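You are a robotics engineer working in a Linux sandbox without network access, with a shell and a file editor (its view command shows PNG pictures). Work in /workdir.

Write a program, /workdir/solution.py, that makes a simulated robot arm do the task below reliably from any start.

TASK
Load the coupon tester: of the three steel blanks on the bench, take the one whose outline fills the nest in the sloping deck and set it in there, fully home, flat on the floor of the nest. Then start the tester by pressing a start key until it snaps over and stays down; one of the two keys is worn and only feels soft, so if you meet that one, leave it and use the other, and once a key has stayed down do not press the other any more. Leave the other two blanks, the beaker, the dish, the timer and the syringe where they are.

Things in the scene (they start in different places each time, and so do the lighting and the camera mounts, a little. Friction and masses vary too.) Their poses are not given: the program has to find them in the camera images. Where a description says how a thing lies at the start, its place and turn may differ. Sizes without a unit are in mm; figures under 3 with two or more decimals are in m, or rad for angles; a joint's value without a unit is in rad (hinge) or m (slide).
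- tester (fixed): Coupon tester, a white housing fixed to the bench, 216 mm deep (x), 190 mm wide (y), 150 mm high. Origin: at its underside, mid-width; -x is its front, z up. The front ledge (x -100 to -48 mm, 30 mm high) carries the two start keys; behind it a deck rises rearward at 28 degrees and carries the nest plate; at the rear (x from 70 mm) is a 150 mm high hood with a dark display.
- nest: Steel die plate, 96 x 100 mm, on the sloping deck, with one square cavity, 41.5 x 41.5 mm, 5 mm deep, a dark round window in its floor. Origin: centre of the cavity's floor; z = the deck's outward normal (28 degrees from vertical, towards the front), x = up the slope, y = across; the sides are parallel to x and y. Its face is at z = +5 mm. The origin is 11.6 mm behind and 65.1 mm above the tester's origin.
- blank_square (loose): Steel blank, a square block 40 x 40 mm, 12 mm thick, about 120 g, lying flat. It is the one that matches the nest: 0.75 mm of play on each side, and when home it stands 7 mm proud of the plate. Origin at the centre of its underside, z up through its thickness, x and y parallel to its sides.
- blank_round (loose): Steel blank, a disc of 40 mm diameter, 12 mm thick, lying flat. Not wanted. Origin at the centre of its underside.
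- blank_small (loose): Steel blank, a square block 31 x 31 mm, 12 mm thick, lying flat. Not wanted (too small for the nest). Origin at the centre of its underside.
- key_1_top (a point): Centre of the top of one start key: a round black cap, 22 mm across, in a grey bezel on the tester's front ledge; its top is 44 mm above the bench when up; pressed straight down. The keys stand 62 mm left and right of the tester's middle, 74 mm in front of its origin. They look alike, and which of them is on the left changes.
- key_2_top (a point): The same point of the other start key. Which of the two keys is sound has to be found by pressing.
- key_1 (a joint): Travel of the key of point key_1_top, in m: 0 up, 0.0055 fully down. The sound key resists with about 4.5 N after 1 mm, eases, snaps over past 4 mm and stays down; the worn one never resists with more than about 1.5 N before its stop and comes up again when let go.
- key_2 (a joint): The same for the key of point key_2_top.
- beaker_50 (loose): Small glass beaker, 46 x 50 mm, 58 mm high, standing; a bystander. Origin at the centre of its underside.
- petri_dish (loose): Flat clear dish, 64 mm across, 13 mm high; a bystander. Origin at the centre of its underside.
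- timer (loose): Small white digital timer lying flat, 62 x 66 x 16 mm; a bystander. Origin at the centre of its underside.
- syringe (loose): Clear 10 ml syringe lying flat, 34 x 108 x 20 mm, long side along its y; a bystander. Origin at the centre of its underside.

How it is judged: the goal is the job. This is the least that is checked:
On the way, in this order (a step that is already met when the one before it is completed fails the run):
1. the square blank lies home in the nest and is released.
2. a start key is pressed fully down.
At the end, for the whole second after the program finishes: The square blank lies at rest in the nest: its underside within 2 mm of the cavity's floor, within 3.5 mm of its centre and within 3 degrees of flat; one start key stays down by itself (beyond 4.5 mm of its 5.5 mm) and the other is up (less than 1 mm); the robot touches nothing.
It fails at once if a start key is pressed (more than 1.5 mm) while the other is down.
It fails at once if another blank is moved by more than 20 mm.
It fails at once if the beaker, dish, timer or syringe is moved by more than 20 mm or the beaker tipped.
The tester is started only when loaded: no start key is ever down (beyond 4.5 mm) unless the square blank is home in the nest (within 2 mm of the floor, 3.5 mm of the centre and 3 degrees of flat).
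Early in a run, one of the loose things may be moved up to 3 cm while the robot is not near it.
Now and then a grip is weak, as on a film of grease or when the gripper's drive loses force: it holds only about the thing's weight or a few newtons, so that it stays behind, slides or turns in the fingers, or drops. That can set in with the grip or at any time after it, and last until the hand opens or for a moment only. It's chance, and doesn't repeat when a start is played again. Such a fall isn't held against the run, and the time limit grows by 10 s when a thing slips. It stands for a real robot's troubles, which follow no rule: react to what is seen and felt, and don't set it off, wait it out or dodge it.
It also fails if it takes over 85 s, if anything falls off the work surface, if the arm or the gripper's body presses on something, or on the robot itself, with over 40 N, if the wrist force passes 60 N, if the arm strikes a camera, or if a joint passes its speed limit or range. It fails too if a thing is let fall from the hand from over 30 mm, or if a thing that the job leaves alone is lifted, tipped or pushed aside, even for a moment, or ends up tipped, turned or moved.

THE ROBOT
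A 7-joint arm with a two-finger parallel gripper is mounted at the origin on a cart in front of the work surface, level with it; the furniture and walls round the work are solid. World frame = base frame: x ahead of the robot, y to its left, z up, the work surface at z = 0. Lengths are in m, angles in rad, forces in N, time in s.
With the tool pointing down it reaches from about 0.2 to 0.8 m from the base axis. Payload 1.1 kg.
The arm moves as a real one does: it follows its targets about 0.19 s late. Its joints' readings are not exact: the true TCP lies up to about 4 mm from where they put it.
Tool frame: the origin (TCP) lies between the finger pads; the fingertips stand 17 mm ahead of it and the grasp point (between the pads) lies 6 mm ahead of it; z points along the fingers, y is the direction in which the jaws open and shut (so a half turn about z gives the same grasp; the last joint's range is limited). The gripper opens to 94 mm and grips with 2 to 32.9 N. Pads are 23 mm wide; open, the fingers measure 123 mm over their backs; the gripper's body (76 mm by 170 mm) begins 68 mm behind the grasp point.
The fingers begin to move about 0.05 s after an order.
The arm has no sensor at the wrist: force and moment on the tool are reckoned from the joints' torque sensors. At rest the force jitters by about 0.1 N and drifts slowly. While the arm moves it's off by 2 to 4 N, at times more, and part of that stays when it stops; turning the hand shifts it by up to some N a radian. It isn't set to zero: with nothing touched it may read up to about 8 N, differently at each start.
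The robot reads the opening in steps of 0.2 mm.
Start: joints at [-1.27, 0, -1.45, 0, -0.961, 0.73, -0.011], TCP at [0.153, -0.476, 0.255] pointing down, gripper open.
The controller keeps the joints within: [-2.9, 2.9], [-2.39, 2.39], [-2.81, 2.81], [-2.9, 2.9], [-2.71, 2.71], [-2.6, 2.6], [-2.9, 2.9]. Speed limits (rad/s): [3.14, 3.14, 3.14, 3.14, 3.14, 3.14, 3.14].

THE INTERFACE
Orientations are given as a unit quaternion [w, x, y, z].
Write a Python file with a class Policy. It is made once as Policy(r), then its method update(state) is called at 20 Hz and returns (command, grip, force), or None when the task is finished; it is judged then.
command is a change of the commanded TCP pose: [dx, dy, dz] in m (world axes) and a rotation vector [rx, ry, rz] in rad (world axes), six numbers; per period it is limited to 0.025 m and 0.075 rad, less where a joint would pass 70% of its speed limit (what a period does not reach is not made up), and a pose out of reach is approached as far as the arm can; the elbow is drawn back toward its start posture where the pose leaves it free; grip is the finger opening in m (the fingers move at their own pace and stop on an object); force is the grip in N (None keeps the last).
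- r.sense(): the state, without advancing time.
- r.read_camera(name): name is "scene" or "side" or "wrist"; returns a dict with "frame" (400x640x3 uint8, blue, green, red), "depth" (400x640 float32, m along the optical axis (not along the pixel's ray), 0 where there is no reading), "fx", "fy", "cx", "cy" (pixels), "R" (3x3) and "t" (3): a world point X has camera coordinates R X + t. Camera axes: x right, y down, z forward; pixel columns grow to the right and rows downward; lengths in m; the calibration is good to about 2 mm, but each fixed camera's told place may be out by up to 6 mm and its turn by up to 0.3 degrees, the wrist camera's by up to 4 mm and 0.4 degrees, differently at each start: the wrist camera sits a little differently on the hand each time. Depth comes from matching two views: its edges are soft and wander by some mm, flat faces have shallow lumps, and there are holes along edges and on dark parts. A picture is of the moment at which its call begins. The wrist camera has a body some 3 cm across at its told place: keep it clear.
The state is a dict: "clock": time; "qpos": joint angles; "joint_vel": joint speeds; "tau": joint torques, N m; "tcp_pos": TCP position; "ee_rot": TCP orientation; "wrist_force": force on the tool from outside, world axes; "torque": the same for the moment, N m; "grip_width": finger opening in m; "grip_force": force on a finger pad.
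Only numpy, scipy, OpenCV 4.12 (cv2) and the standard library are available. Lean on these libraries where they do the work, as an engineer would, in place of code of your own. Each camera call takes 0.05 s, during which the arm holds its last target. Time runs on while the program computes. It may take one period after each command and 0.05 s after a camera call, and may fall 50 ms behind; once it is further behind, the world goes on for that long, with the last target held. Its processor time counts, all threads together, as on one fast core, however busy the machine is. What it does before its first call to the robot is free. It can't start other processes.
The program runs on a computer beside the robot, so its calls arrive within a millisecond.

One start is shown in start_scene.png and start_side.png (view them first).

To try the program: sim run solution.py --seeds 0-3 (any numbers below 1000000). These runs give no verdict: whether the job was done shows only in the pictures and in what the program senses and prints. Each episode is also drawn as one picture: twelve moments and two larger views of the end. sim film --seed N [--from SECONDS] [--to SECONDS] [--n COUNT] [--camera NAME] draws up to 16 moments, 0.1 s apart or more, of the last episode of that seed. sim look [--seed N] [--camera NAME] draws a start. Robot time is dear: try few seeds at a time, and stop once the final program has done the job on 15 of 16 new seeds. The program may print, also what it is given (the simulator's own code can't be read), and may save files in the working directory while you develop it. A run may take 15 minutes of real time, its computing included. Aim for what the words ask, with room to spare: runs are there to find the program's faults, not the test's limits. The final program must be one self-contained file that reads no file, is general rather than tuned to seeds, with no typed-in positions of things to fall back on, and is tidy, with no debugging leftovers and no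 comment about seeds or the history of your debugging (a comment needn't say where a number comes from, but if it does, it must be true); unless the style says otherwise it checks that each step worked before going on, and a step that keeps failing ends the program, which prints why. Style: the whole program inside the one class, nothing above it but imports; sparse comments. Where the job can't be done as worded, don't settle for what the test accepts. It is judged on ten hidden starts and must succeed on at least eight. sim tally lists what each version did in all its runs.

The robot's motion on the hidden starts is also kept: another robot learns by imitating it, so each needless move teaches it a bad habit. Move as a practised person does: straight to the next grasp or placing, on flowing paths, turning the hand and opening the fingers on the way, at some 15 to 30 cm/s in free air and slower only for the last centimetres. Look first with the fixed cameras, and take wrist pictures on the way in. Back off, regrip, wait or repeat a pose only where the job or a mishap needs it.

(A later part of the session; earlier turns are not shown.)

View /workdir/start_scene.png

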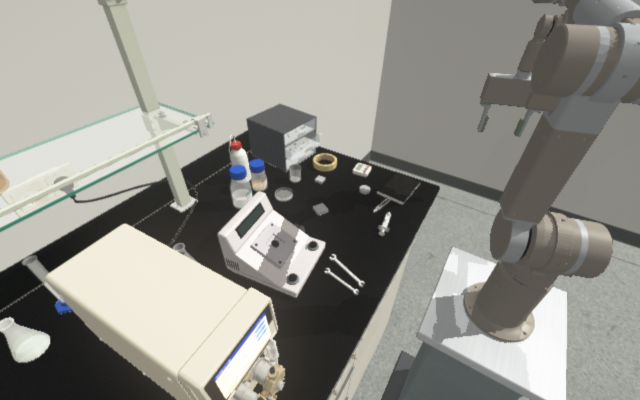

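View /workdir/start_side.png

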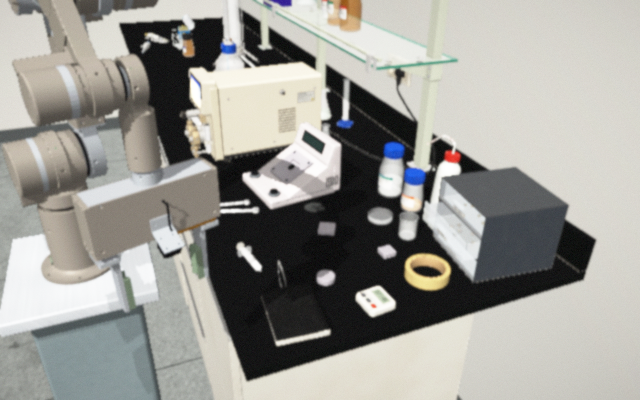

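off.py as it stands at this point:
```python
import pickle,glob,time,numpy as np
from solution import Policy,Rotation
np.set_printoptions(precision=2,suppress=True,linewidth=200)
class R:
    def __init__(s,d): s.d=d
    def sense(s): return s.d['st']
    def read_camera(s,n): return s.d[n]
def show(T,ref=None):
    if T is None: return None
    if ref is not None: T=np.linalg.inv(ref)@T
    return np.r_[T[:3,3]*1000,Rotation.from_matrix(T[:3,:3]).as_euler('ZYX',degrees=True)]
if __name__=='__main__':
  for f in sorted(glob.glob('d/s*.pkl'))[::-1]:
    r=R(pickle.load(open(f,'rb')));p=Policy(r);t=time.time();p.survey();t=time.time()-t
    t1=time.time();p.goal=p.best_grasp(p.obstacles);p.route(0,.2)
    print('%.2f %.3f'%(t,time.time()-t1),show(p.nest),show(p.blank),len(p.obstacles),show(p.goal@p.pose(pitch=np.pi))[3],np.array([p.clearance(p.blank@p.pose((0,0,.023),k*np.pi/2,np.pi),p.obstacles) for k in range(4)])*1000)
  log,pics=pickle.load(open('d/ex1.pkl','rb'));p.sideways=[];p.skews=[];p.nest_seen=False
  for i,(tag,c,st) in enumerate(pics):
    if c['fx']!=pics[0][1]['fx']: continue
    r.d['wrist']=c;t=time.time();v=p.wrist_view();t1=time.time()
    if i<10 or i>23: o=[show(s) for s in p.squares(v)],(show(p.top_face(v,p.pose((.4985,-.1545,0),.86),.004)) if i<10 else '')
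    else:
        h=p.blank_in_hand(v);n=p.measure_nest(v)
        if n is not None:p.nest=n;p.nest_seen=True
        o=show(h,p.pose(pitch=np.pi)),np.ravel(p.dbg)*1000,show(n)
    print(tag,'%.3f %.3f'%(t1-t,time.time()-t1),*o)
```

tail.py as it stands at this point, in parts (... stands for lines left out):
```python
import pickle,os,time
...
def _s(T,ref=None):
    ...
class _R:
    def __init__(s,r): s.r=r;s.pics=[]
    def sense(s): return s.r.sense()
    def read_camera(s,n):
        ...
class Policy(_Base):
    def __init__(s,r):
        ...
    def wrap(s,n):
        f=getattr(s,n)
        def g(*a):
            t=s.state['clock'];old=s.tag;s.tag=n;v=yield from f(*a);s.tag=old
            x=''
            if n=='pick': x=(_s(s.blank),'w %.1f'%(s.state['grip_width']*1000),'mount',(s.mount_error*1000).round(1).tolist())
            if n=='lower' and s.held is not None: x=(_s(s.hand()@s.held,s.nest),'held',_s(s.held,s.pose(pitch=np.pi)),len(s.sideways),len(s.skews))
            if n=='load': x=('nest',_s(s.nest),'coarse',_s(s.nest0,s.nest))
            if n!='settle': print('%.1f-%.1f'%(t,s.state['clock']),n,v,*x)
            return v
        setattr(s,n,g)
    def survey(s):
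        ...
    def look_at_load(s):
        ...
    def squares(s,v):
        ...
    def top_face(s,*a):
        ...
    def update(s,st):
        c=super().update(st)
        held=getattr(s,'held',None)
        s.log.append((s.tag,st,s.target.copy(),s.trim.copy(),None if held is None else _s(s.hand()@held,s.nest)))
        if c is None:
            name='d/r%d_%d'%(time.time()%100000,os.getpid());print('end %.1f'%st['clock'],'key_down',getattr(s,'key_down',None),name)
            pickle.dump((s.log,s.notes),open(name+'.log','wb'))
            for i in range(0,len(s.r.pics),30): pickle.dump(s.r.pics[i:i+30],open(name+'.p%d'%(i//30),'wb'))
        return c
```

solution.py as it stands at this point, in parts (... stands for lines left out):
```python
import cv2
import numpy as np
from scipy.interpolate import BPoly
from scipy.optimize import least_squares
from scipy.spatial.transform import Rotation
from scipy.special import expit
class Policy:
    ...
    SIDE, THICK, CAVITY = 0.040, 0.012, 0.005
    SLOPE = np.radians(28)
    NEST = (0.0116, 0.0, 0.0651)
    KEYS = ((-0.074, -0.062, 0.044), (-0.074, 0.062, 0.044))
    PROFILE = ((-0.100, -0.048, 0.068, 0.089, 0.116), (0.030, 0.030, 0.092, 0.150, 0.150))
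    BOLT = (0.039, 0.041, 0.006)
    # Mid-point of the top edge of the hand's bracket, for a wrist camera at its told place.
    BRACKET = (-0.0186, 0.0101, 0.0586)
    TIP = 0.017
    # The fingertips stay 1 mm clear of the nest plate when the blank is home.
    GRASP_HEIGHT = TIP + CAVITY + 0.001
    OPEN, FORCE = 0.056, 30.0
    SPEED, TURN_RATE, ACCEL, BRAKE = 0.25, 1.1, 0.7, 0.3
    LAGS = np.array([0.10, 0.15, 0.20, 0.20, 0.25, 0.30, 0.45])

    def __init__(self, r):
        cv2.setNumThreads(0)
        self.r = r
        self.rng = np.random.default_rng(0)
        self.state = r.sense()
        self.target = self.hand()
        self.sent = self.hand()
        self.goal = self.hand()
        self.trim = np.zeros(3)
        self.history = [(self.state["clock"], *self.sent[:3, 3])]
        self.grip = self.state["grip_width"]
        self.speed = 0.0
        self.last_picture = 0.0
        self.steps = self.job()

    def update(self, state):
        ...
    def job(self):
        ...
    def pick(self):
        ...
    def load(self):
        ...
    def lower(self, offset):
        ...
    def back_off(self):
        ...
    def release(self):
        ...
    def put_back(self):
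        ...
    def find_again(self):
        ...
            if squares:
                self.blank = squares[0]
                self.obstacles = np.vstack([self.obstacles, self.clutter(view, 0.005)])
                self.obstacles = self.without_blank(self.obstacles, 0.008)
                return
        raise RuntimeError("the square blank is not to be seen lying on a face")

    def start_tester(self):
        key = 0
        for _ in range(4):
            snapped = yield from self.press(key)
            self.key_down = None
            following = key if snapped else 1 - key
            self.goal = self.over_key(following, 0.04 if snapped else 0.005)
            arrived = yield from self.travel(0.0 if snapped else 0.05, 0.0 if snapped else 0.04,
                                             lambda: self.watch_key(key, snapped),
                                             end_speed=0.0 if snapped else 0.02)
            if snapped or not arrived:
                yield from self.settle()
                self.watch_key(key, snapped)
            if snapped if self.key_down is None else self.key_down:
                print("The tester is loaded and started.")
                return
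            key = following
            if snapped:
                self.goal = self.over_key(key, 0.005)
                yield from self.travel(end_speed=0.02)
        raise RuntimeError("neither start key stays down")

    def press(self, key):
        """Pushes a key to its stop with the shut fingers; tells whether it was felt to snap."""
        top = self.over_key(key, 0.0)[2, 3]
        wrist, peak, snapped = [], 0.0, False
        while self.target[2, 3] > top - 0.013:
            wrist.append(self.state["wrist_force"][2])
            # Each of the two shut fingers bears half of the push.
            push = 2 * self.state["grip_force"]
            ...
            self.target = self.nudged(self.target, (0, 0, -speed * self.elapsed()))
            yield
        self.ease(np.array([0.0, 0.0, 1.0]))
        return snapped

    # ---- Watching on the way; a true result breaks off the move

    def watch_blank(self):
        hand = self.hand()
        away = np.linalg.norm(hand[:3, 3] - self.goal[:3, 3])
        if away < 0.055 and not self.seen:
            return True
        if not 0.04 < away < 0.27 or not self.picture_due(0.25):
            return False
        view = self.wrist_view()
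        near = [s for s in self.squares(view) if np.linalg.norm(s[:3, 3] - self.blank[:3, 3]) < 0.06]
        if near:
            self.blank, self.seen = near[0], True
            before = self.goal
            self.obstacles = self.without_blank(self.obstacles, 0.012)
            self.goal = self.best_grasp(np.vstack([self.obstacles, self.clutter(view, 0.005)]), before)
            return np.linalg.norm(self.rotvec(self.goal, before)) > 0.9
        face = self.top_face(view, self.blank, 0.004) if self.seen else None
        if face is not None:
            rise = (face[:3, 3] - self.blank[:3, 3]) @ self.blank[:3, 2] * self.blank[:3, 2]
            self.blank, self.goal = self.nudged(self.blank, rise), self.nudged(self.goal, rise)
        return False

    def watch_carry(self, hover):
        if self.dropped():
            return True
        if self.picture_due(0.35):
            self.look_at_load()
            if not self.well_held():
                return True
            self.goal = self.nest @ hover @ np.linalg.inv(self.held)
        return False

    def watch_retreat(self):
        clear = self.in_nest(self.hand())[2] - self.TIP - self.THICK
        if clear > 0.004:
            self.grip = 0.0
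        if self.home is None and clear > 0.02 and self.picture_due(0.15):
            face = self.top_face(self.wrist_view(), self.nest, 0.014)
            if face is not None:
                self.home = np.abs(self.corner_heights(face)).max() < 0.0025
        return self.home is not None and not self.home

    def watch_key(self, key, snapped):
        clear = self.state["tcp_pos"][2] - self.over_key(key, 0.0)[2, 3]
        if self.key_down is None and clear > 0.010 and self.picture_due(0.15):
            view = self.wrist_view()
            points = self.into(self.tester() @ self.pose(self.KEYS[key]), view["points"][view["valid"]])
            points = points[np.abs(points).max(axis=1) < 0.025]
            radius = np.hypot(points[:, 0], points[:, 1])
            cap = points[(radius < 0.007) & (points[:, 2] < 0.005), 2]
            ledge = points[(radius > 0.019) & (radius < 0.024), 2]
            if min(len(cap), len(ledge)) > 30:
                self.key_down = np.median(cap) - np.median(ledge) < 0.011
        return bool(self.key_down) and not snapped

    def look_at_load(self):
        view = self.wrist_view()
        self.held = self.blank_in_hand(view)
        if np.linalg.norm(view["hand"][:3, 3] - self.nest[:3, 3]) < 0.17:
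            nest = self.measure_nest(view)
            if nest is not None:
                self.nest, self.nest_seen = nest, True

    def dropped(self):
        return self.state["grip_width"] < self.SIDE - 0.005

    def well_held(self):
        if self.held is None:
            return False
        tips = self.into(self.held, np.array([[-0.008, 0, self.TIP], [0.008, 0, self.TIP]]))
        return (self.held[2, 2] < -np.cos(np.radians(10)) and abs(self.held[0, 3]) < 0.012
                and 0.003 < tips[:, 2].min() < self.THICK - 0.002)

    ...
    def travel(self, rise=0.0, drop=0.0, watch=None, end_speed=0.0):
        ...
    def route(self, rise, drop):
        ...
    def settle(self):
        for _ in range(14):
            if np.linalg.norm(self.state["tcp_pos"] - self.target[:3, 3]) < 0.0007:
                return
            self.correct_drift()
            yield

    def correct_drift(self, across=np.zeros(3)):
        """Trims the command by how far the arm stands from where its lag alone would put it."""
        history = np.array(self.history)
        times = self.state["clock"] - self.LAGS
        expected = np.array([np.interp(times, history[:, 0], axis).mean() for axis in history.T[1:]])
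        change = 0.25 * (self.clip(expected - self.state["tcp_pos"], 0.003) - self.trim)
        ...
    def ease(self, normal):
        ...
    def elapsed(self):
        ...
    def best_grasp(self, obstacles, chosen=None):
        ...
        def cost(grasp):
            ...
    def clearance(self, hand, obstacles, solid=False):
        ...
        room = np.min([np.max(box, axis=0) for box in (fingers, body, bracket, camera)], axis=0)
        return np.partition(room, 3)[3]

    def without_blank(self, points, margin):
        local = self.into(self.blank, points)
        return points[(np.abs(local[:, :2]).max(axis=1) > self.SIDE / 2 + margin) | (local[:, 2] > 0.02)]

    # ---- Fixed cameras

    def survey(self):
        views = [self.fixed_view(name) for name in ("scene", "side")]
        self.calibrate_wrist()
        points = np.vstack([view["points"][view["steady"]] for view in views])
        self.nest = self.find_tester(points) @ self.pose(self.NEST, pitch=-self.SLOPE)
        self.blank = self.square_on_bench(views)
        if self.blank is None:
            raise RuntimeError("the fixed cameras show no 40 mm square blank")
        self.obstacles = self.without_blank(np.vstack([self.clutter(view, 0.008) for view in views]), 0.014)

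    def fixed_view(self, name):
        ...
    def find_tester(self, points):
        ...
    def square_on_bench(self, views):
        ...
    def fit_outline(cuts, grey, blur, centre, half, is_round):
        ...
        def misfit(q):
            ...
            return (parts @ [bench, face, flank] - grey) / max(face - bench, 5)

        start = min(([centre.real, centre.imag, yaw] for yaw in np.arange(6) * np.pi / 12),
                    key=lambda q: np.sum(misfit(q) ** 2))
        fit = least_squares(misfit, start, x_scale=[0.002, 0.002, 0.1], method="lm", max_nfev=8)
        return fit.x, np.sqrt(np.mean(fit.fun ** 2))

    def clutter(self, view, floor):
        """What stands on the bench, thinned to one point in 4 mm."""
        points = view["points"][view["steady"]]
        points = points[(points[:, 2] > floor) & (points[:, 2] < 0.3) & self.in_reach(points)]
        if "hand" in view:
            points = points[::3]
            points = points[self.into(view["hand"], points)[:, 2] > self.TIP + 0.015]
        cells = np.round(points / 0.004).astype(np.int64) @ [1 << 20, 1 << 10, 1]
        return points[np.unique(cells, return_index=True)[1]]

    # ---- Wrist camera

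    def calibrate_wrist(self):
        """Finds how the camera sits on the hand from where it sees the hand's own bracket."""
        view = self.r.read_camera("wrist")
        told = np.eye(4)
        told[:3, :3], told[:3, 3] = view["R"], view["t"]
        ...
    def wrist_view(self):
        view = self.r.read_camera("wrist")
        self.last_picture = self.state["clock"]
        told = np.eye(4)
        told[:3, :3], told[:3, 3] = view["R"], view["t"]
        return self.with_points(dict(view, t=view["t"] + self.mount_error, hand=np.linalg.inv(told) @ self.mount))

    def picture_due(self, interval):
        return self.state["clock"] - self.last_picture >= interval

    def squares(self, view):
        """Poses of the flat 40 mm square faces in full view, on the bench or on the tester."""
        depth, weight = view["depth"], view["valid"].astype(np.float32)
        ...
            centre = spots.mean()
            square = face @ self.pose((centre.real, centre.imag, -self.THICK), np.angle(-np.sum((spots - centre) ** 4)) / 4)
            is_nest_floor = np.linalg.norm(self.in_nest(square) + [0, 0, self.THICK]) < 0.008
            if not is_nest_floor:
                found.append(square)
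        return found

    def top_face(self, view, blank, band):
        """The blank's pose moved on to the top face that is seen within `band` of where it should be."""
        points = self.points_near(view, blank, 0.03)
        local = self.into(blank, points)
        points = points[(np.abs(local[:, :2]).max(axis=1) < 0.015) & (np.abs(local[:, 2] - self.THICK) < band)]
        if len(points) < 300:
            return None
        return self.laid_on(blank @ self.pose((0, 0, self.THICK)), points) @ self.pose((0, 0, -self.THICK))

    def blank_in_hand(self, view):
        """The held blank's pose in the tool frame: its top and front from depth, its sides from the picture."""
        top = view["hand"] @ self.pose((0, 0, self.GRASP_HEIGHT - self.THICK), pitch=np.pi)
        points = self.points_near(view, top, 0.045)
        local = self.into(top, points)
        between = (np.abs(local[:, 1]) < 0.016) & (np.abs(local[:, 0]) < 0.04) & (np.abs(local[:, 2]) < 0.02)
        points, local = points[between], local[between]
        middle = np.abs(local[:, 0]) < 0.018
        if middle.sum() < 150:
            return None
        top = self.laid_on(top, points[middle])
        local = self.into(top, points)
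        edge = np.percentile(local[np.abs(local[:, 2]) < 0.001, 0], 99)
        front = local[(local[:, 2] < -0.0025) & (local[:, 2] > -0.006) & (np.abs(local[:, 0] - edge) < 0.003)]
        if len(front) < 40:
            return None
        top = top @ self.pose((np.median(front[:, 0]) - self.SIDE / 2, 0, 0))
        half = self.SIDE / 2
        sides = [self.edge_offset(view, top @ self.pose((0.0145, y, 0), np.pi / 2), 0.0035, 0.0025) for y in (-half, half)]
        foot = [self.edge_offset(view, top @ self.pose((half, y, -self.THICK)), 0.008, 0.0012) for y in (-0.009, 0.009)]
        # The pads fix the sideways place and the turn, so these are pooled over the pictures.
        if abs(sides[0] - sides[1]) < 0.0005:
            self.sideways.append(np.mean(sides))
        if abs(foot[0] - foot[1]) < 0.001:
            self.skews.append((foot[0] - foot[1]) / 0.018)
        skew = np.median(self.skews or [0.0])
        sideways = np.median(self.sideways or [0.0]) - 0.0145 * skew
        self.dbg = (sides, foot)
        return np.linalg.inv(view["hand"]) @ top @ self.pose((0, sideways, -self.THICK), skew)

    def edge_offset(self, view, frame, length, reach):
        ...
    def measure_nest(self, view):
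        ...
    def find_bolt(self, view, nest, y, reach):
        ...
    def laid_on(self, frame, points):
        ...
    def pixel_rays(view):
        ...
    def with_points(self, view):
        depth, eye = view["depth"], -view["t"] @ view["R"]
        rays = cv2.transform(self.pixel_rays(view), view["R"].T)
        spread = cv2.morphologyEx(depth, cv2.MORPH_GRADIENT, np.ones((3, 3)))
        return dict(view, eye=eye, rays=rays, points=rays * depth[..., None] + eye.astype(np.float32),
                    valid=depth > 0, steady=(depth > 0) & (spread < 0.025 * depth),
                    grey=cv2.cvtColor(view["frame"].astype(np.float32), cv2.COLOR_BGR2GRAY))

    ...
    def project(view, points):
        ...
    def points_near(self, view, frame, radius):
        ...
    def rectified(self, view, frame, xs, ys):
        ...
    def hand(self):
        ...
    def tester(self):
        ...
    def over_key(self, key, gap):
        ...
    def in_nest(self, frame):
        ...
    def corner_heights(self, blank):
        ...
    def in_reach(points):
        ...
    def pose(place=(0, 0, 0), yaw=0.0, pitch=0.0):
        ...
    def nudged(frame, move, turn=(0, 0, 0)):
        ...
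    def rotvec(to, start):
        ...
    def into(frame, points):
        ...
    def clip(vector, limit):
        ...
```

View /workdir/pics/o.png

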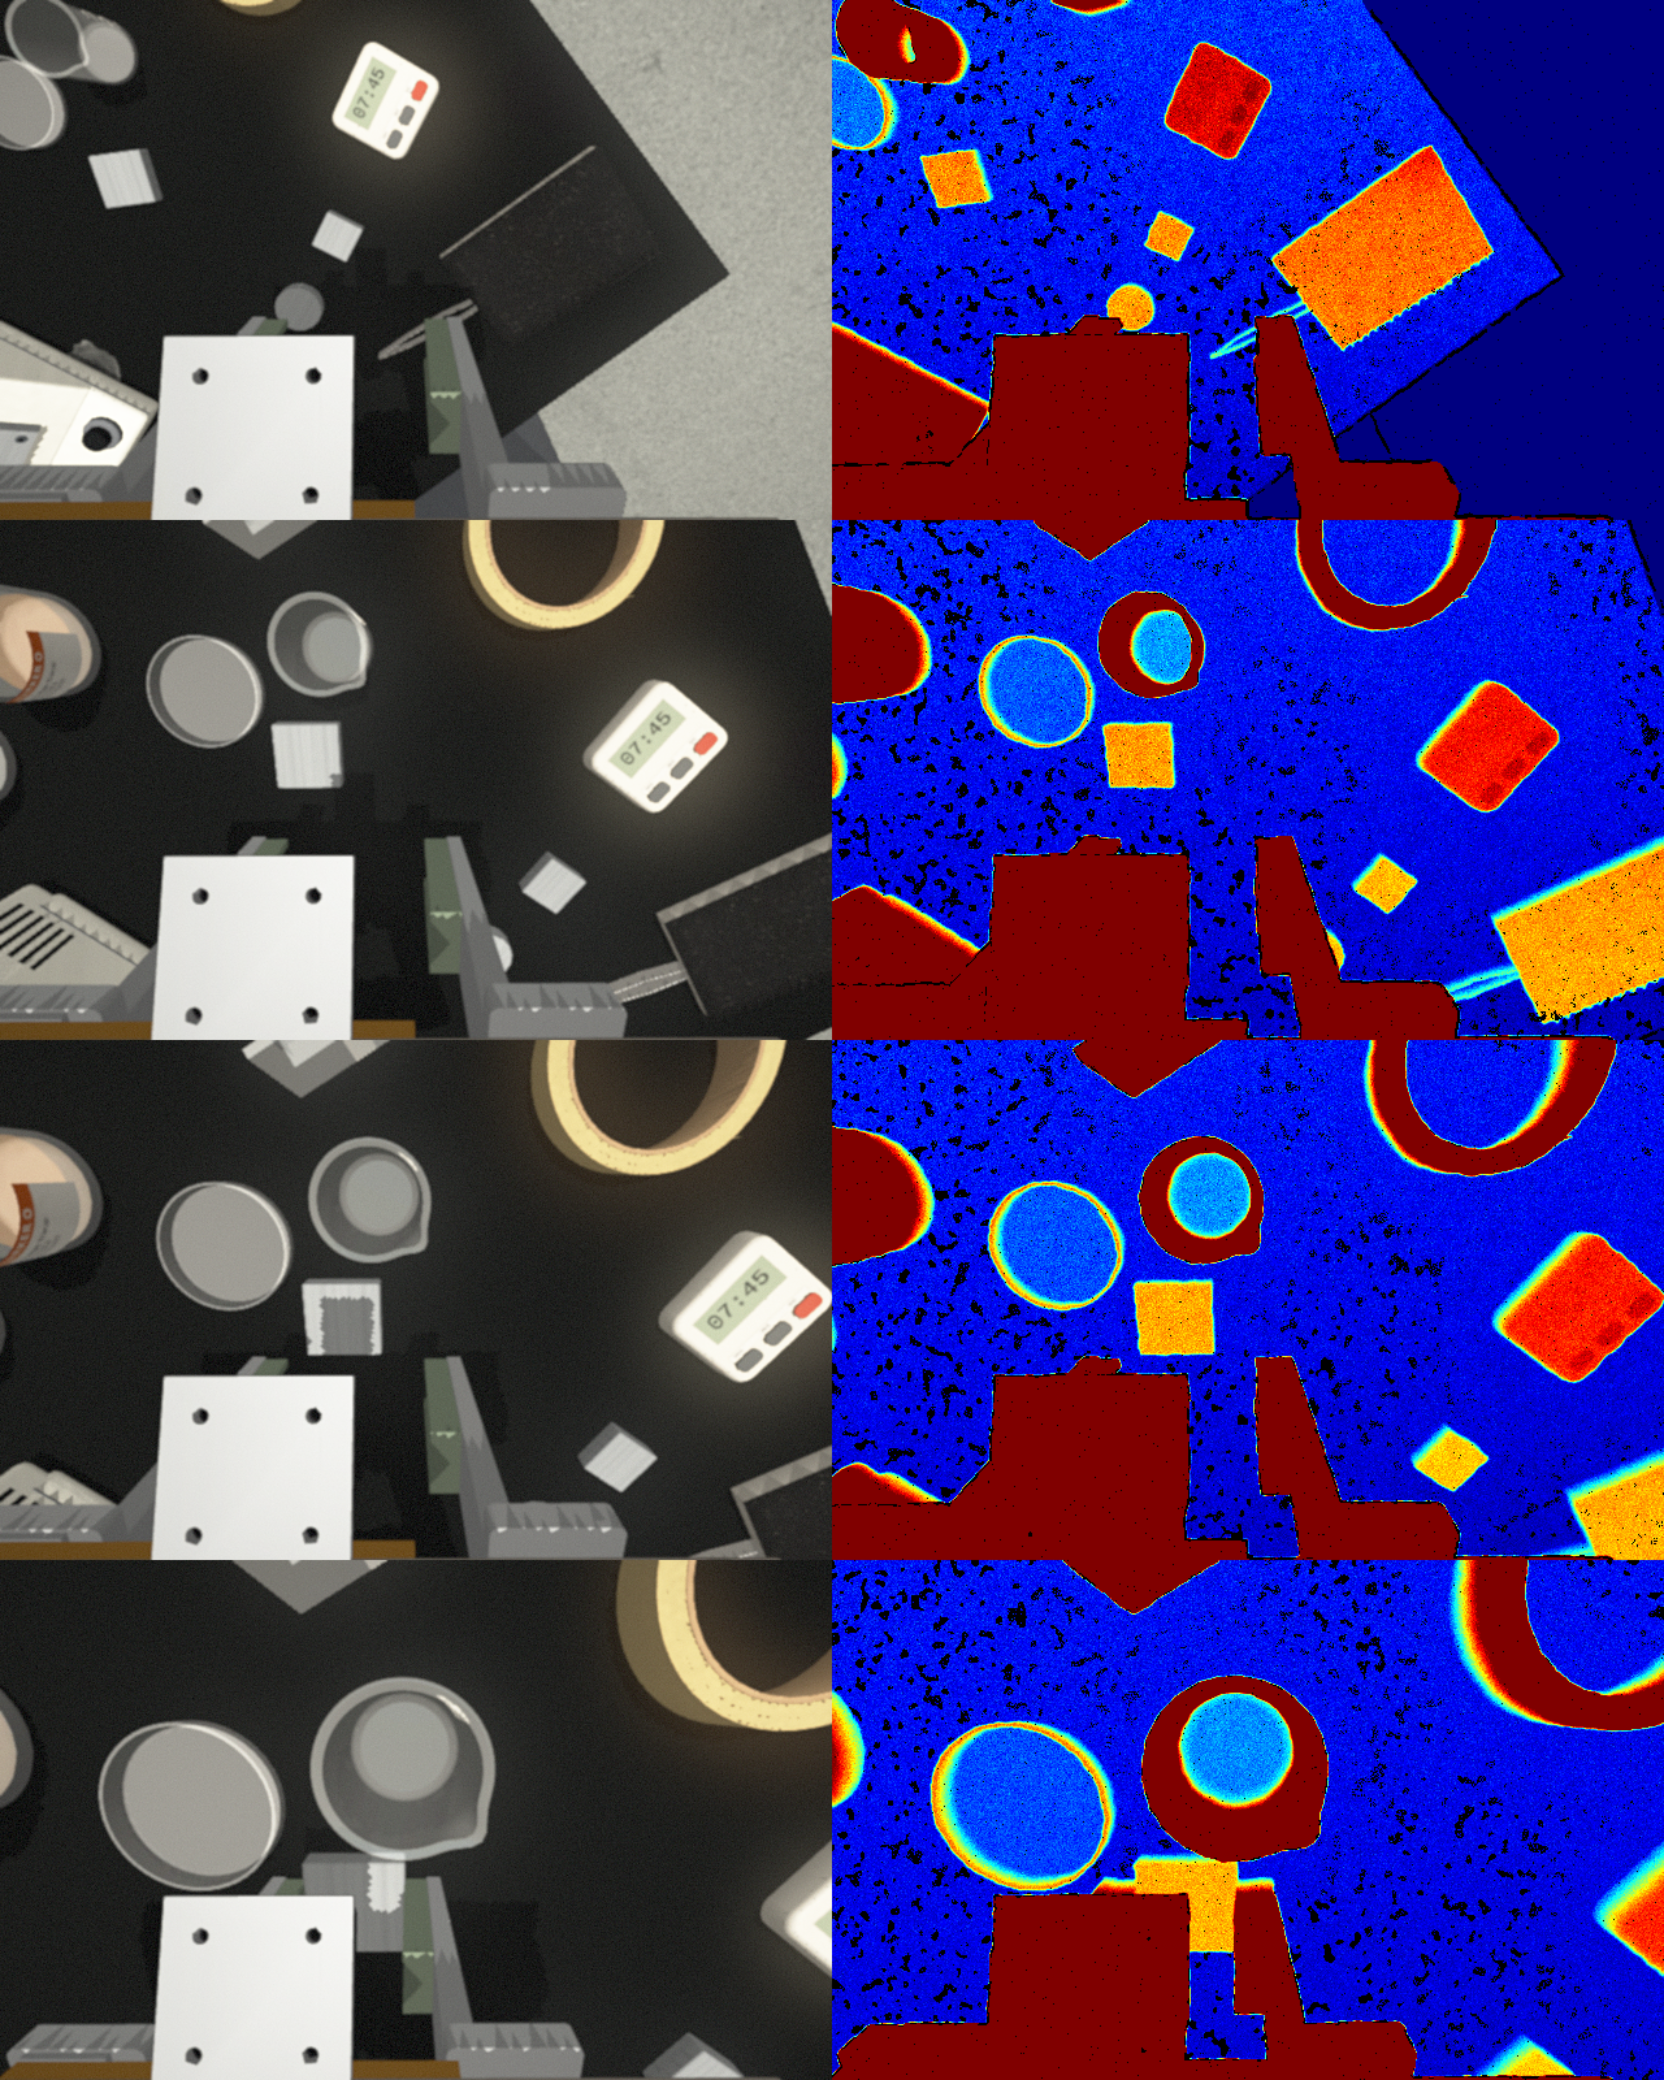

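```bash
cd /workdir; cat > kin.py <<'E'
import pickle,numpy as np
from scipy.optimize import least_squares
from scipy.spatial.transform import Rotation as Ro
np.set_printoptions(precision=3,suppress=True,linewidth=200)
l1=pickle.load(open('d/r19035_1346.log','rb'))[0];l0=pickle.load(open('d/ex1.pkl','rb'))[0]
for l in l1:
    if 5.4<l[1]['clock']<8.6: print('%.2f'%l[1]['clock'],l[1]['joint_vel'],l[4][:3] if l[4] else '')
for l in l0[::3]:
    if l[0]=='ins': print('%.2f'%l[1]['clock'],l[1]['joint_vel'])
E
python3 kin.py
```

```text
5.41 [ 0.252 -0.927 -0.938  0.132 -0.038 -0.652 -0.824] [18.65, -186.08, 50.61]
5.46 [ 0.241 -0.933 -0.943  0.161 -0.023 -0.652 -0.855] [18.68, -174.23, 56.37]
5.51 [ 0.241 -0.89  -0.9    0.163 -0.011 -0.623 -0.834] [18.17, -150.97, 66.79]
5.61 [ 0.215 -0.685 -0.685  0.147 -0.013 -0.441 -0.601] [17.41, -139.88, 71.09]
5.66 [ 0.25  -0.62  -0.642  0.093  0.005 -0.487 -0.559] [16.81, -130.35, 74.38]
5.71 [ 0.32  -0.681 -0.722  0.116 -0.002 -0.524 -0.597] [16.3, -119.27, 77.09]
5.76 [ 0.356 -0.674 -0.721  0.125 -0.002 -0.487 -0.514] [14.75, -106.13, 79.65]
5.81 [ 0.386 -0.597 -0.648  0.069  0.001 -0.437 -0.357] [12.75, -92.66, 81.81]
5.86 [ 0.415 -0.486 -0.549 -0.002 -0.002 -0.383 -0.175] [10.63, -79.66, 83.21]
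5.91 [ 0.439 -0.361 -0.448  0.    -0.001 -0.322  0.   ] [6.89, -56.0, 82.01]
6.01 [ 0.389 -0.123 -0.251 -0.131  0.049 -0.187  0.199] [5.1, -44.99, 80.26]
6.06 [ 0.37  -0.024 -0.186 -0.169  0.087 -0.19   0.283] [3.74, -36.57, 78.0]
6.11 [ 0.378 -0.    -0.163 -0.169  0.116 -0.18   0.298] [3.19, -28.41, 74.76]
6.16 [ 0.333  0.091 -0.118 -0.137  0.148 -0.175  0.264] [3.36, -20.49, 71.28]
6.21 [ 0.265  0.191 -0.08  -0.114  0.176 -0.17   0.215] [3.39, -13.81, 66.41]
6.26 [ 0.195  0.264 -0.052 -0.095  0.189 -0.154  0.158] [1.54, -5.85, 53.02]
6.36 [ 0.084  0.265 -0.02  -0.042  0.14  -0.096  0.065] [0.02, -3.53, 46.19]
6.41 [ 0.051  0.239  0.002 -0.022  0.126 -0.084  0.033] [-1.49, -2.12, 40.5]
6.46 [ 0.031  0.241 -0.002 -0.006  0.145 -0.086  0.01 ] [-2.18, -1.21, 35.15]
6.51 [ 0.016  0.228 -0.    -0.001  0.12  -0.063 -0.001] [-3.24, -0.59, 29.89]
6.56 [ 0.008  0.198 -0.001  0.001  0.099 -0.05   0.   ] [-5.94, -0.23, 21.28]
6.66 [ 0.001  0.114  0.001 -0.     0.058 -0.026  0.001] [-6.94, -0.18, 18.25]
6.71 [ 0.02   0.094  0.004 -0.01   0.066 -0.043 -0.001] [-7.33, 0.03, 16.08]
6.76 [ 0.033  0.107  0.04  -0.062  0.08  -0.047  0.064] [-6.47, 0.26, 14.22]
6.81 [ 0.025  0.111  0.063 -0.057  0.074 -0.032  0.047] [-4.73, 0.23, 12.6]
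6.86 [ 0.017  0.104  0.068 -0.031  0.061 -0.02   0.03 ] [-1.21, 0.17, 10.07]
6.96 [ 0.005  0.068  0.046 -0.009  0.032 -0.005  0.012] [-0.07, 0.18, 9.08]
7.01 [ 0.004  0.054  0.035 -0.01   0.026 -0.001  0.009] [0.69, 0.13, 8.34]
7.06 [ 0.004  0.049  0.025 -0.012  0.025 -0.001  0.006] [1.14, 0.09, 7.63]
7.11 [ 0.002  0.035  0.012 -0.008  0.017 -0.004  0.004] [1.43, 0.04, 6.99]
7.16 [ 0.001  0.02   0.002 -0.004  0.013 -0.003  0.003] [1.42, 0.02, 6.46]
7.21 [ 0.001  0.009  0.001 -0.002  0.007 -0.002  0.002] [1.33, 0.02, 6.15]
7.26 [-0.     0.001  0.    -0.002  0.007 -0.005  0.   ] [1.47, 0.0, 6.06]
7.31 [ 0.001  0.001 -0.    -0.001  0.008 -0.005  0.   ] [1.69, -0.02, 6.05]
7.36 [-0.001  0.     0.001 -0.001  0.006 -0.003 -0.   ] [1.91, -0.03, 6.07]
7.41 [ 0.001  0.     0.001  0.     0.003 -0.004  0.   ] [2.09, -0.05, 6.08]
7.46 [ 0.    -0.     0.001  0.     0.003 -0.005 -0.001] [2.26, -0.04, 6.08]
7.51 [ 0.001 -0.    -0.001  0.     0.005 -0.005 -0.001] [2.42, -0.04, 6.08]
7.56 [-0.001 -0.001  0.001 -0.     0.004 -0.006  0.001] [2.6, -0.07, 6.09]
7.61 [-0.     0.001 -0.     0.     0.004 -0.006 -0.001] [2.78, -0.07, 6.09]
7.66 [ 0.     0.001 -0.     0.001  0.004 -0.007  0.   ] [2.95, -0.07, 6.09]
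7.71 [-0.     0.    -0.015 -0.001  0.012 -0.012  0.001] [3.11, -0.08, 6.07]
7.76 [ 0.001  0.    -0.033 -0.001  0.003 -0.003  0.   ] [2.45, -0.06, 5.68]
7.81 [ 0.001  0.    -0.038 -0.001 -0.001 -0.002 -0.001] [1.12, -0.04, 5.12]
7.86 [-0.001  0.    -0.033 -0.001  0.    -0.003  0.001] [-0.16, -0.01, 4.58]
7.91 [ 0.001 -0.003 -0.022 -0.002  0.023 -0.023  0.001] [-0.85, 0.0, 4.19]
7.96 [-0.     0.    -0.009  0.001  0.014 -0.002 -0.001] [-0.83, -0.01, 4.0]
8.01 [ 0.001 -0.    -0.005  0.001  0.009 -0.002 -0.   ] [-0.84, 0.01, 3.89]
8.06 [ 0.    -0.    -0.006 -0.002  0.006 -0.001  0.001] [-0.83, -0.01, 3.82]
8.11 [ 0.001 -0.001 -0.004 -0.001  0.006 -0.001  0.   ] [-0.84, -0.0, 3.76]
8.16 [-0.     0.001 -0.003  0.     0.007  0.001 -0.001] [-0.82, -0.0, 3.71]
8.21 [ 0.     0.    -0.003  0.     0.008  0.     0.001] [-0.81, 0.01, 3.67]
8.26 [ 0.     0.021 -0.001 -0.001  0.017 -0.007  0.001] [-0.76, -0.02, 3.4]
8.31 [ 0.001  0.032  0.002 -0.     0.022 -0.015 -0.002] [-0.83, -0.01, 2.8]
8.36 [-0.001  0.035 -0.     0.     0.028 -0.014 -0.   ] [-0.85, -0.01, 2.06]
8.41 [ 0.     0.035  0.    -0.001  0.026 -0.014  0.   ] [-0.85, -0.02, 1.31]
8.46 [ 0.     0.031 -0.     0.     0.025 -0.012  0.001] [-0.84, -0.04, 0.59]
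8.51 [-0.002  0.006  0.006  0.004 -0.002  0.005 -0.   ] [-0.86, -0.03, 0.22]
8.56 [-0.    -0.     0.001  0.    -0.003  0.002 -0.   ] [-0.81, -0.13, 0.38]
18.05 [ 0.001  0.     0.001 -0.     0.003 -0.001  0.001]
18.20 [-0.001  0.021 -0.    -0.     0.008 -0.004 -0.   ]
18.35 [-0.015  0.02  -0.    -0.017  0.009 -0.006  0.001]
18.50 [-0.005  0.019  0.015  0.     0.009 -0.008  0.002]
18.65 [-0.005  0.019  0.005 -0.001  0.01  -0.007  0.002]
18.80 [-0.004  0.02  -0.    -0.013  0.011 -0.008  0.003]
18.95 [-0.005  0.02   0.003  0.001  0.01  -0.007  0.002]
19.10 [-0.005  0.019  0.001  0.     0.012 -0.007  0.002]
19.25 [-0.005  0.019  0.001 -0.004  0.012 -0.008  0.003]
19.40 [-0.004  0.019  0.002 -0.     0.009 -0.008  0.   ]
19.55 [-0.005  0.02   0.002 -0.003  0.01  -0.007  0.002]
19.70 [-0.005  0.019  0.004 -0.003  0.012 -0.006  0.003]
19.85 [-0.005  0.019  0.003 -0.003  0.01  -0.008  0.002]
20.00 [-0.004  0.019  0.001 -0.004  0.013 -0.006  0.002]
20.15 [-0.001  0.011  0.015 -0.001  0.002  0.    -0.   ]
20.30 [-0.002  0.011  0.011  0.     0.     0.001  0.003]
20.45 [-0.001  0.004  0.003  0.     0.004 -0.001  0.001]
20.60 [-0.001 -0.     0.001  0.    -0.001 -0.    -0.001]
20.75 [-0.001  0.     0.001 -0.001  0.    -0.     0.   ]
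```

```bash
cd /workdir; python3 - <<'E'
s=open('solution.py').read()
def between(a,b,new):
    global s
    i=s.index(a);j=s.index(b,i);s=s[:i]+new+s[j:]
def rep(a,b):
    global s
    assert s.count(a)==1,(a,s.count(a));s=s.replace(a,b)
between("    OPEN, FORCE =","    def start_tester",'''    WIDE, NARROW, SQUEEZE, GENTLE = 0.056, 0.048, 30.0, 8.0
    SPEED, TURN_RATE, ACCEL, BRAKE = 0.25, 1.1, 0.7, 0.3
    # At the start the arm hangs this far from its commanded place.
    SAG = (0.0, 0.00045, -0.00075)
    # A joint that turns back sticks, and the hand strays by millimetres. Coming in on this
    # slant (nest frame) keeps the elbow and the base turning one way as far as the rim.
    SLANT = np.array([0.45, -0.2, 1.0])

    def __init__(self, r):
        cv2.setNumThreads(0)
        self.r = r
        self.rng = np.random.default_rng(0)
        self.state = r.sense()
        self.target = self.nudged(self.hand(), np.negative(self.SAG))
        self.sent, self.sent_at = self.target.copy(), self.state["clock"]
        self.grip = self.state["grip_width"]
        self.last_picture = 0.0
        self.steps = self.job()

    def update(self, state):
        self.state = state
        try:
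            next(self.steps)
        except StopIteration:
            return None
        except RuntimeError as why:
            print("Stopped:", why)
            return None
        move = self.clip(self.target[:3, 3] - self.sent[:3, 3], 0.0245)
        turn = self.clip(self.rotvec(self.target, self.sent), 0.074)
        self.sent, self.sent_at = self.nudged(self.sent, move, turn), self.state["clock"]
        return np.r_[move, turn], self.grip, self.GENTLE if self.grip > 0 else self.SQUEEZE

    # ---- The job

    def job(self):
        self.survey()
        for _ in range(5):
            if (yield from self.pick()) and (yield from self.load()):
                yield from self.start_tester()
                return
            yield from self.find_again()
        raise RuntimeError("the blank was not in the nest after five tries")

    def pick(self):
        self.blank_seen = False
        self.goal, self.grip = self.best_grasp()
        for _ in range(3):
            pull = np.clip(0.6 * (self.target[2, 3] - self.goal[2, 3] - 0.035), 0.01, 0.14)
            if (yield from self.travel(arrive=(0.035, pull), watch=self.watch_blank)):
                break
            if not self.blank_seen:
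                return False
        else:
            return False
        yield from self.settle()
        self.opening, self.grip = self.grip, 0.0
        for _ in range(12):
            yield
            if self.state["grip_force"] > 0.5 * self.SQUEEZE:
                break
        self.held = np.linalg.inv(self.hand()) @ self.blank
        self.held[1, 3] = 0.0
        self.origin = self.blank.copy()
        self.sideways, self.skews, self.doubts = [], [], 0
        return abs(self.state["grip_width"] - self.SIDE) < 0.003

    def load(self):
        self.nest_seen = False
        leave, arrive = (0.015, 0.10), (0.015, 0.07)
        for aim in 0.0007 * np.array([(0, 0), (0, 0), (-1, 0), (0, 1), (0, -1), (1, 0)]):
            self.goal = self.on_slant(0.025, aim)
            if not (yield from self.travel(leave, arrive, lambda: self.watch_carry(aim), 0.05,
                                           self.nest[:3, :3] @ self.SLANT)):
                break
            yield from self.lower(aim)
            if self.dropped():
                break
            self.look_at_load()
            if self.doubts:
                break
            if self.corner_heights(self.hand() @ self.held).max() < self.CAVITY - 0.0015:
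                return (yield from self.release())
            print("The blank met the rim; aiming again.")
            leave, arrive = (0.006, 0.02), (0.012, 0.005)
        if not self.dropped():
            print("The blank sits badly in the fingers; setting it down.")
            yield from self.put_back()
        return False

    def lower(self, aim):
        """Lowers the held blank down the slant to the rim, then straight on until it is stopped."""
        normal = self.nest[:3, 2]
        height = self.in_nest(self.target @ self.held)[2]
        forces, pictures, waited = [], [0.014, 0.035], 0
        while waited < 50 and not self.dropped():
            at = self.in_nest(self.hand() @ self.held)
            if pictures and self.CAVITY + 0.003 < at[2] < pictures[-1]:
                pictures.pop()
                self.look_at_load()
                if self.doubts:
                    return
                if not (self.nest_seen or pictures):
                    raise RuntimeError("the wrist camera cannot find the nest")
            floor = max(self.CAVITY + 0.0003 - self.tip_height(), 0.0)
            forces.append(self.state["wrist_force"] @ normal)
            push = forces[-1] - np.median(forces[-14:])
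            if at[2] < floor + 0.0002 or (at[2] < 0.009 and push > (4.5 if at[2] > 0.004 else 7.0)):
                break
            speed = np.clip(3.5 * (height - self.CAVITY), 0.011, 0.05)
            astray = np.abs(at - self.in_nest(self.on_slant(at[2], aim) @ self.held)).max()
            if astray > 0.00045 and self.CAVITY + 0.0003 < at[2] and height < self.CAVITY + 0.002 and waited < 35:
                speed, waited = 0.0, waited + 1
            if height < floor - 0.0003:
                speed, waited = 0.002, max(waited, 35) + 1
            height -= speed * self.elapsed()
            self.target = self.on_slant(height, aim)
            yield
        self.ease(normal)
        yield

    def release(self):
        """Lets go and heads for the first key, checking on the way that the blank stayed home."""
        self.grip = self.NARROW
        for _ in range(10):
            yield
            if self.state["grip_width"] > self.SIDE + 0.002:
                break
        self.blank = self.nest.copy()
        self.home = None
        self.goal = self.over_key(0, 0.005)
        yield from self.travel((0.012, 0.06), (0.01, 0.04), self.watch_retreat, 0.02)
        return bool(self.home)

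    def put_back(self):
        """Sets the blank down where it was taken, as level as the hand can hold it."""
        up = self.origin[:3, 2]
        level = self.origin @ self.pose((0, 0, self.GRASP_HEIGHT), pitch=np.pi)
        level = min((level @ self.pose(yaw=k * np.pi / 2) for k in range(4)),
                    key=lambda frame: np.linalg.norm(self.rotvec(frame, self.taken_with)))
        self.goal = self.nudged(level, 0.02 * up)
        if (yield from self.travel((0.012, 0.04), (0.02, 0.08), self.dropped, 0.02)):
            forces = []
            while not self.dropped() and (self.target[:3, 3] - level[:3, 3]) @ up > 0:
                forces.append(self.state["wrist_force"] @ up)
                if len(forces) > 5 and forces[-1] - np.median(forces) > 5.0:
                    self.ease(up)
                    break
                self.target = self.nudged(self.target, -0.018 * self.elapsed() * up)
                yield
            yield from self.settle()
            self.grip = self.opening
            for _ in range(4):
                yield

    def find_again(self):
        """Looks for the blank below the hand, then with the fixed cameras, then round the tester."""
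        print("Looking for the blank again.")
        here, tester = self.hand(), self.tester()
        below = self.pose((*here[:2, 3], max(here[2, 3], 0.12)), np.arctan2(-here[1, 0], -here[0, 0]))
        if np.abs(self.into(tester, here[:3, 3])[:2]).max() < 0.11:
            below = tester @ self.pose((-0.12, 0, 0.17))
        lookouts = [below, None] + [tester @ self.pose((x, y, 0.2))
                                    for x, y in ((-0.12, -0.17), (-0.24, -0.12), (-0.24, 0.05))]
        for lookout in lookouts:
            if lookout is None:
                found = self.square_on_bench([self.fixed_view(name) for name in ("scene", "side")])
                if found is None:
                    continue
                lookout = self.pose((*found[:2, 3], 0.15), np.arctan2(found[1, 3], found[0, 3]))
            self.goal = lookout @ self.pose(pitch=np.pi)
            yield from self.travel(leave=(0.02, 0.02))
            self.grip = self.WIDE
            yield from self.settle(0.005)
            view = self.wrist_view()
            squares = self.squares(view)
            if squares:
                self.blank = squares[0]
                self.refresh_obstacles(view)
                return
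        raise RuntimeError("the square blank is not to be seen lying on a face")

''')
between("    def start_tester","    def press",'''    def start_tester(self):
        key = 0
        for _ in range(4):
            snapped = yield from self.press(key)
            self.key_down = None
            if snapped:
                self.goal = self.over_key(key, 0.04)
                yield from self.travel(watch=lambda: self.read_key(key))
                yield from self.settle(0.008)
                self.read_key(key)
            else:
                self.goal = self.over_key(1 - key, 0.005)
                yield from self.travel((0.012, 0.03), (0.008, 0.03), lambda: self.read_key(key) or self.key_down, 0.02)
            stays_down = snapped if self.key_down is None else self.key_down
            if stays_down:
                print("The tester is loaded and started.")
                return
            if snapped:
                self.goal = self.over_key(key, 0.005)
                yield from self.travel(end_speed=0.02)
            else:
                key = 1 - key
        raise RuntimeError("neither start key stays down")

''')
between("    def watch_blank","    def watch_retreat",'''    def watch_blank(self):
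        away = np.linalg.norm(self.state["tcp_pos"] - self.goal[:3, 3])
        if away < 0.05 and self.state["grip_force"] > 4.0:
            self.ease(-self.target[:3, 2])
            self.blank_seen = False
        if away < 0.06 and not self.blank_seen:
            return True
        if not 0.04 < away < 0.27 or not self.picture_due(0.25):
            return False
        view = self.wrist_view()
        near = [s for s in self.squares(view) if np.linalg.norm(s[:3, 3] - self.blank[:3, 3]) < 0.06]
        if near:
            self.blank, self.blank_seen = near[0], True
            self.refresh_obstacles(view)
            before = self.goal
            self.goal, self.grip = self.best_grasp(before)
            return np.linalg.norm(self.rotvec(self.goal, before)) > 0.9
        if self.blank_seen and away < 0.1:
            self.blank_seen = self.top_face(view, self.blank, 0.004) is not None
        return False

    def watch_carry(self, aim):
        if self.picture_due(0.35) and not self.dropped():
            self.look_at_load()
            self.goal = self.on_slant(0.025, aim)
        return self.dropped() or self.doubts > 1

''')
rep("    def watch_key(self, key, snapped):","    def read_key(self, key):")
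rep("        return bool(self.key_down) and not snapped\n","")
rep("        self.held = self.blank_in_hand(view)\n",'''        held = self.blank_in_hand(view)
        if held is not None and self.fit_to_load(held):
            self.held, self.doubts = held, 0
        else:
            self.doubts += 1
''')
between("    def well_held","    # ---- Fixed cameras",'''    def tip_height(self, held=None):
        """How far the fingertips are above the held blank's underside."""
        tips = np.array([[-0.008, 0, self.TIP], [0.008, 0, self.TIP]])
        return self.into(self.held if held is None else held, tips)[:, 2].min()

    def fit_to_load(self, held):
        return (held[2, 2] < -np.cos(np.radians(10)) and abs(held[0, 3]) < 0.013
                and 0.0035 < self.tip_height(held) < self.THICK - 0.002)

    # ---- Motion

    def travel(self, leave=(0.0, 0.0), arrive=(0.0, 0.0), watch=None, end_speed=0.01, way_in=None):
        """Flows to self.goal, which may shift meanwhile; false if the watch broke the move off."""
        planned, start = self.goal.copy(), self.target.copy()
        along, path, turned, turn = self.route(leave, arrive, -planned[:3, 2] if way_in is None else way_in)
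        limit = np.minimum(self.SPEED, self.TURN_RATE / (np.linalg.norm(turn) * np.gradient(turned, along) + 1e-9))
        shift, done, speed = np.zeros(6), 0.0, 0.0
        while done < along[-1]:
            if watch is not None and watch():
                return False
            dt, left = self.elapsed(), along[-1] - done
            braking = np.sqrt(end_speed ** 2 + 2 * self.BRAKE * max(left - speed * dt, 0))
            speed = min(speed + self.ACCEL * dt, braking, np.interp(done + np.array([0, speed * dt]), along, limit).min())
            step = min(speed * dt, left)
            done = along[-1] if step == left else done + step
            wanted = np.r_[self.goal[:3, 3] - planned[:3, 3], self.rotvec(self.goal, planned)]
            shift += (wanted - shift) * max(dt / 0.25, step / left)
            place = np.array([np.interp(done, along, axis) for axis in path.T])
            on_path = self.nudged(start, place - start[:3, 3], turn * np.interp(done, along, turned))
            self.target = self.nudged(on_path, shift[:3], shift[3:])
            yield
        return True

    def route(self, leave, arrive, way_in):
        """A Bezier arch between two straight ends, as high as it takes to clear what stands between.

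        `leave` and `arrive` give each end's straight length and the arch's pull along it.
        """
        start, goal = self.target, self.goal
        turn, way_out = self.rotvec(goal, start), -start[:3, 2]
        first, last = start[:3, 3] + leave[0] * way_out, goal[:3, 3] + arrive[0] * way_in
        enough = min(0.012, *(self.clearance(end, self.WIDE, solid=True) - 0.002 for end in (start, goal)))
        routes = []
        for extra in (0.0, 0.04, 0.08, 0.12, 0.16):
            out, back = way_out * (leave[1] + extra), way_in * (arrive[1] + 0.6 * extra)
            knots = np.array([first, first + out, last + back, last + 0.4 * back, last])
            path = np.vstack([start[:3, 3], BPoly(knots[:, None], [0, 1])(np.linspace(0, 1, 80)), goal[:3, 3]])
            along = np.r_[0, np.cumsum(np.linalg.norm(np.diff(path, axis=0), axis=1) + 1e-7)]
            share = np.clip((along - along[1]) / (0.92 * (along[-2] - along[1])), 0, 1)
            turned = share * share * (3 - 2 * share)
            spare = min(self.clearance(self.nudged(start, path[i] - path[0], turn * turned[i]), self.WIDE, solid=True)
                        - (0.012 if 0.06 < along[i] < along[-1] - 0.06 else enough) for i in range(4, 78, 6))
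            routes.append((spare, along, path, turned))
            if spare > 0:
                break
        return *max(routes, key=lambda route: route[0])[1:], turn

    def on_slant(self, height, aim):
        """The hand's pose that holds the blank's underside this high on its way into the nest."""
        beside = self.SLANT[:2] * max(height - self.CAVITY, 0.0003)
        return self.nest @ self.pose((*(aim + beside), height)) @ np.linalg.inv(self.held)

    def settle(self, within=0.0008):
        for _ in range(24):
            error = np.abs(self.into(self.target, self.state["tcp_pos"]))
            if error[2] < within and error.max() < 2 * within:
                return
            yield

    def ease(self, normal):
        """Takes back what the command has run ahead of a stopped hand."""
        ahead = (self.state["tcp_pos"] - self.target[:3, 3]) @ normal
        self.target = self.nudged(self.target, max(ahead, 0) * normal)

    def elapsed(self):
        self.state = self.r.sense()
        return float(np.clip(self.state["clock"] - self.sent_at, 0.05, 0.1))

    def best_grasp(self, chosen=None):
        """The grasp and opening that leave the hand room and take the least turning."""
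        at_nest = self.nest @ self.pose(pitch=np.pi)
        options = []
        for quarter in range(4):
            centred = self.blank @ self.pose((0, 0, self.GRASP_HEIGHT), quarter * np.pi / 2, np.pi)
            turns = [np.linalg.norm(self.rotvec(centred, other)) for other in (self.target, at_nest)]
            kept = chosen is not None and np.linalg.norm(self.rotvec(centred, chosen)) < 0.75
            effort = np.linalg.norm(turns) + 10 * (turns[1] > 2.4) - 0.7 * kept
            options += [(effort + off_centre + tight, centred @ self.pose((x, 0, 0)), opening)
                        for x, off_centre in ((0, 0), (0.006, 0.3), (-0.004, 0.5))
                        for opening, tight in ((self.WIDE, 0), (self.NARROW, 0.4))]
        least, best = np.inf, None
        for cost, grasp, opening in sorted(options, key=lambda option: option[0]):
            if cost < least:
                cost += 6 * max(1 - self.clearance(grasp, opening) / 0.008, 0) ** 2
                if cost < least:
                    least, best = cost, (grasp, opening)
        return best

    def clearance(self, hand, opening, solid=False):
        """Room round the fingers, the body and the camera; room below them counts treble."""
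        points = self.obstacles[(np.abs(self.obstacles[:, 0] - hand[0, 3]) < 0.14)
                                & (np.abs(self.obstacles[:, 1] - hand[1, 3]) < 0.14)]
        if len(points) < 3:
            return 1.0
        x, y, z = self.into(hand, points).T
        boxes = [(np.abs(x) - 0.0115, np.abs(np.abs(y) - opening / 2 - 0.0075) - 0.0075, z - self.TIP),
                 (np.abs(x) - 0.038, np.abs(y) - 0.085, z + 0.062),
                 (np.abs(x + 0.04) - 0.018, np.abs(y) - 0.02, z + 0.075),
                 (np.abs(x + 0.07) - 0.032, np.abs(y + 0.019) - 0.021, z + 0.115)]
        if solid:
            boxes.append((np.abs(x) - self.SIDE / 2, np.abs(y) - self.SIDE / 2, z - self.GRASP_HEIGHT))
        room = np.min([np.maximum(np.maximum(a, b), 3 * below) for a, b, below in boxes], axis=0)
        return np.partition(room, 2)[2]

    def without_blank(self, points, margin):
        local = self.into(self.blank, points)
        return points[(np.abs(local[:, :2]).max(axis=1) > self.SIDE / 2 + margin) | (local[:, 2] > 0.02)]

''')
rep("np.vstack([self.clutter(view, 0.008) for view in views]), 0.014)","self.thinned(points, 0.008, 0.007), 0.014)")
between("    def clutter","    # ---- Wrist camera",'''    def thinned(self, points, floor, cell):
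        """One point a cell of what stands on the bench."""
        points = points[(points[:, 2] > floor) & (points[:, 2] < 0.3) & self.in_reach(points)]
        cells = np.round(points / cell).astype(np.int64) @ [1 << 20, 1 << 10, 1]
        return points[np.unique(cells, return_index=True)[1]]

''')
rep("    def picture_due",'''    def refresh_obstacles(self, view):
        """Replaces what was known near the blank by what the wrist camera sees there now."""
        points = view["points"][::2, ::2][view["steady"][::2, ::2]]
        points = points[np.abs(points[:, :2] - self.blank[:2, 3]).max(axis=1) < 0.12]
        points = points[self.into(view["hand"], points)[:, 2] > self.TIP + 0.012]
        depth = cv2.dilate(view["depth"], np.ones((3, 3)))
        seen = cv2.remap(depth, self.project(view, self.obstacles[:32000])[None], None, cv2.INTER_NEAREST)[0]
        old = self.obstacles[:32000]
        replaced = ((np.abs(old[:, :2] - self.blank[:2, 3]).max(axis=1) < 0.12)
                    & (seen > (old - view["eye"]) @ view["R"][2] - 0.004))
        self.obstacles = self.without_blank(np.vstack([self.thinned(points, 0.0045, 0.0025), old[~replaced]]), 0.0035)

    def picture_due''')
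rep('''        depth = cv2.dilate(view["depth"], np.ones((3, 3)))
        seen = cv2.remap(depth, self.project(view, self.obstacles[:32000])[None], None, cv2.INTER_NEAREST)[0]
        old = self.obstacles[:32000]
''','''        old = self.obstacles
        seen = map_coordinates(cv2.dilate(view["depth"], np.ones((3, 3))), self.project(view, old).T[::-1], order=0)
''')
rep("from scipy.optimize","from scipy.ndimage import map_coordinates\nfrom scipy.optimize")
between("    def top_face","    def blank_in_hand",'''    def top_face(self, view, blank, band):
        """The blank's pose moved on to its top face, if that lies within `band` of where it should."""
        top = blank @ self.pose((0, 0, self.THICK))
        grid = np.mgrid[-0.015:0.015:25j, -0.015:0.015:25j].reshape(2, -1).T
        u, v = np.round(self.project(view, grid @ top[:3, :2].T + top[:3, 3])).astype(int).T
        u, v = np.clip(u, 0, view["depth"].shape[1] - 1), np.clip(v, 0, view["depth"].shape[0] - 1)
        points = view["points"][v, u][view["valid"][v, u]]
        height = self.into(top, points)[:, 2]
        points, height = points[height < 0.02], height[height < 0.02]
        if len(points) < 100 or np.mean(np.abs(height) < band) < 0.8:
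            return None
        return self.laid_on(top, points[np.abs(height) < band]) @ self.pose((0, 0, -self.THICK))

''')
rep('''        if len(front) < 40:
            return None
        top = top @ self.pose((np.median(front[:, 0]) - self.SIDE / 2, 0, 0))
        half = self.SIDE / 2
''','''        half = self.SIDE / 2
        top = top @ self.pose(((np.median(front[:, 0]) if len(front) > 40 else edge) - half, 0, 0))
''')
rep("self.pose((0.0145, y, 0), np.pi / 2), 0.0035,","self.pose((0.016, y, 0), np.pi / 2), 0.0028,")
rep("- 0.0145 * skew","- 0.016 * skew")
rep("        self.dbg = (sides, foot)\n","")
rep("(spread < 0.025 * depth)","(spread < 0.022)")
between("        up = self.origin[:3, 2]","        if (yield from self.travel((0.012, 0.04)",'''        level, up = self.taken_at, -self.taken_at[:3, 2]
        self.goal = self.nudged(level, 0.02 * up)
''')
rep('"""Sets the blank down where it was taken, as level as the hand can hold it."""','"""Sets the blank down where it was taken."""')
rep("self.origin = self.blank.copy()","self.taken_at = self.target.copy()")
open('solution.py','w').write(s)
t=open('tail.py').read()
t=t.replace(' back_off','').replace('s.trim.copy()','np.zeros(3)').replace("def g(*a):","def g(*a):").replace("'mount',","'open',getattr(s,'opening',0),'room %.1f'%(1000*s.clearance(s.target,getattr(s,'opening',.056))),'mount',")
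open('tail.py','w').write(t)
E
sed -i "s/,trim\*1000,/,((T[:3,3]-st['tcp_pos'])*1000).round(1),/" lg.py
cat > rp.py <<'E'
from off import *
import sys,cv2
pics=pickle.load(open(sys.argv[1]+'.p0','rb'))
r=R({n:c for n,c,st in pics[:3]});r.d['st']=pics[0][2];p=Policy(r);p.survey();p.blank_seen=False
p.goal,p.grip=p.best_grasp();print(show(p.goal@p.pose(pitch=np.pi)),p.grip,len(p.obstacles))
for i in range(3,8):
    r.d['wrist']=pics[i][1];p.state=pics[i][2];p.target=p.hand();p.last_picture=0;t=time.time();w=p.watch_blank()
    print('%.3f'%(time.time()-t),w,show(p.goal@p.pose(pitch=np.pi),p.blank),p.grip,len(p.obstacles),[[round(p.clearance(p.blank@p.pose((0,0,.023),k*np.pi/2,np.pi)@p.pose((x,0,0)),o)*1000,1) for x in(0,.006) for o in(.056,.048)] for k in range(2)])
E
OMP_NUM_THREADS=1 python3 rp.py d/r19035_1346 | sed 's/np.float64//g'
```

```text
[ 664.62 -130.56   23.    -35.     -0.     -0.  ] 0.056 11900
0.054 False [-6.  0. 23.  0. -0.  0.] 0.056 12672 [[(3.5), (1.1), (7.1), (7.1)], [(15.4), (13.0), (19.0), (19.0)]]
0.072 False [-6.  0. 23. -0. -0. -0.] 0.048 12820 [[(1.0), (0.3), (4.1), (4.8)], [(2.0), (4.6), (0.3), (3.0)]]
0.072 False [-6. -0. 23. -0. -0.  0.] 0.048 12893 [[(1.0), (1.2), (3.8), (5.4)], [(1.0), (3.5), (-0.4), (3.5)]]
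0.065 False [-6.  0. 23.  0. -0.  0.] 0.056 12988 [[(0.9), (1.4), (4.9), (5.6)], [(1.2), (3.5), (-0.7), (2.6)]]
0.041 False [-6. -0. 23. -0. -0.  0.] 0.048 12818 [[(0.8), (1.8), (4.0), (6.2)], [(1.1), (4.0), (-0.0), (2.5)]]
```

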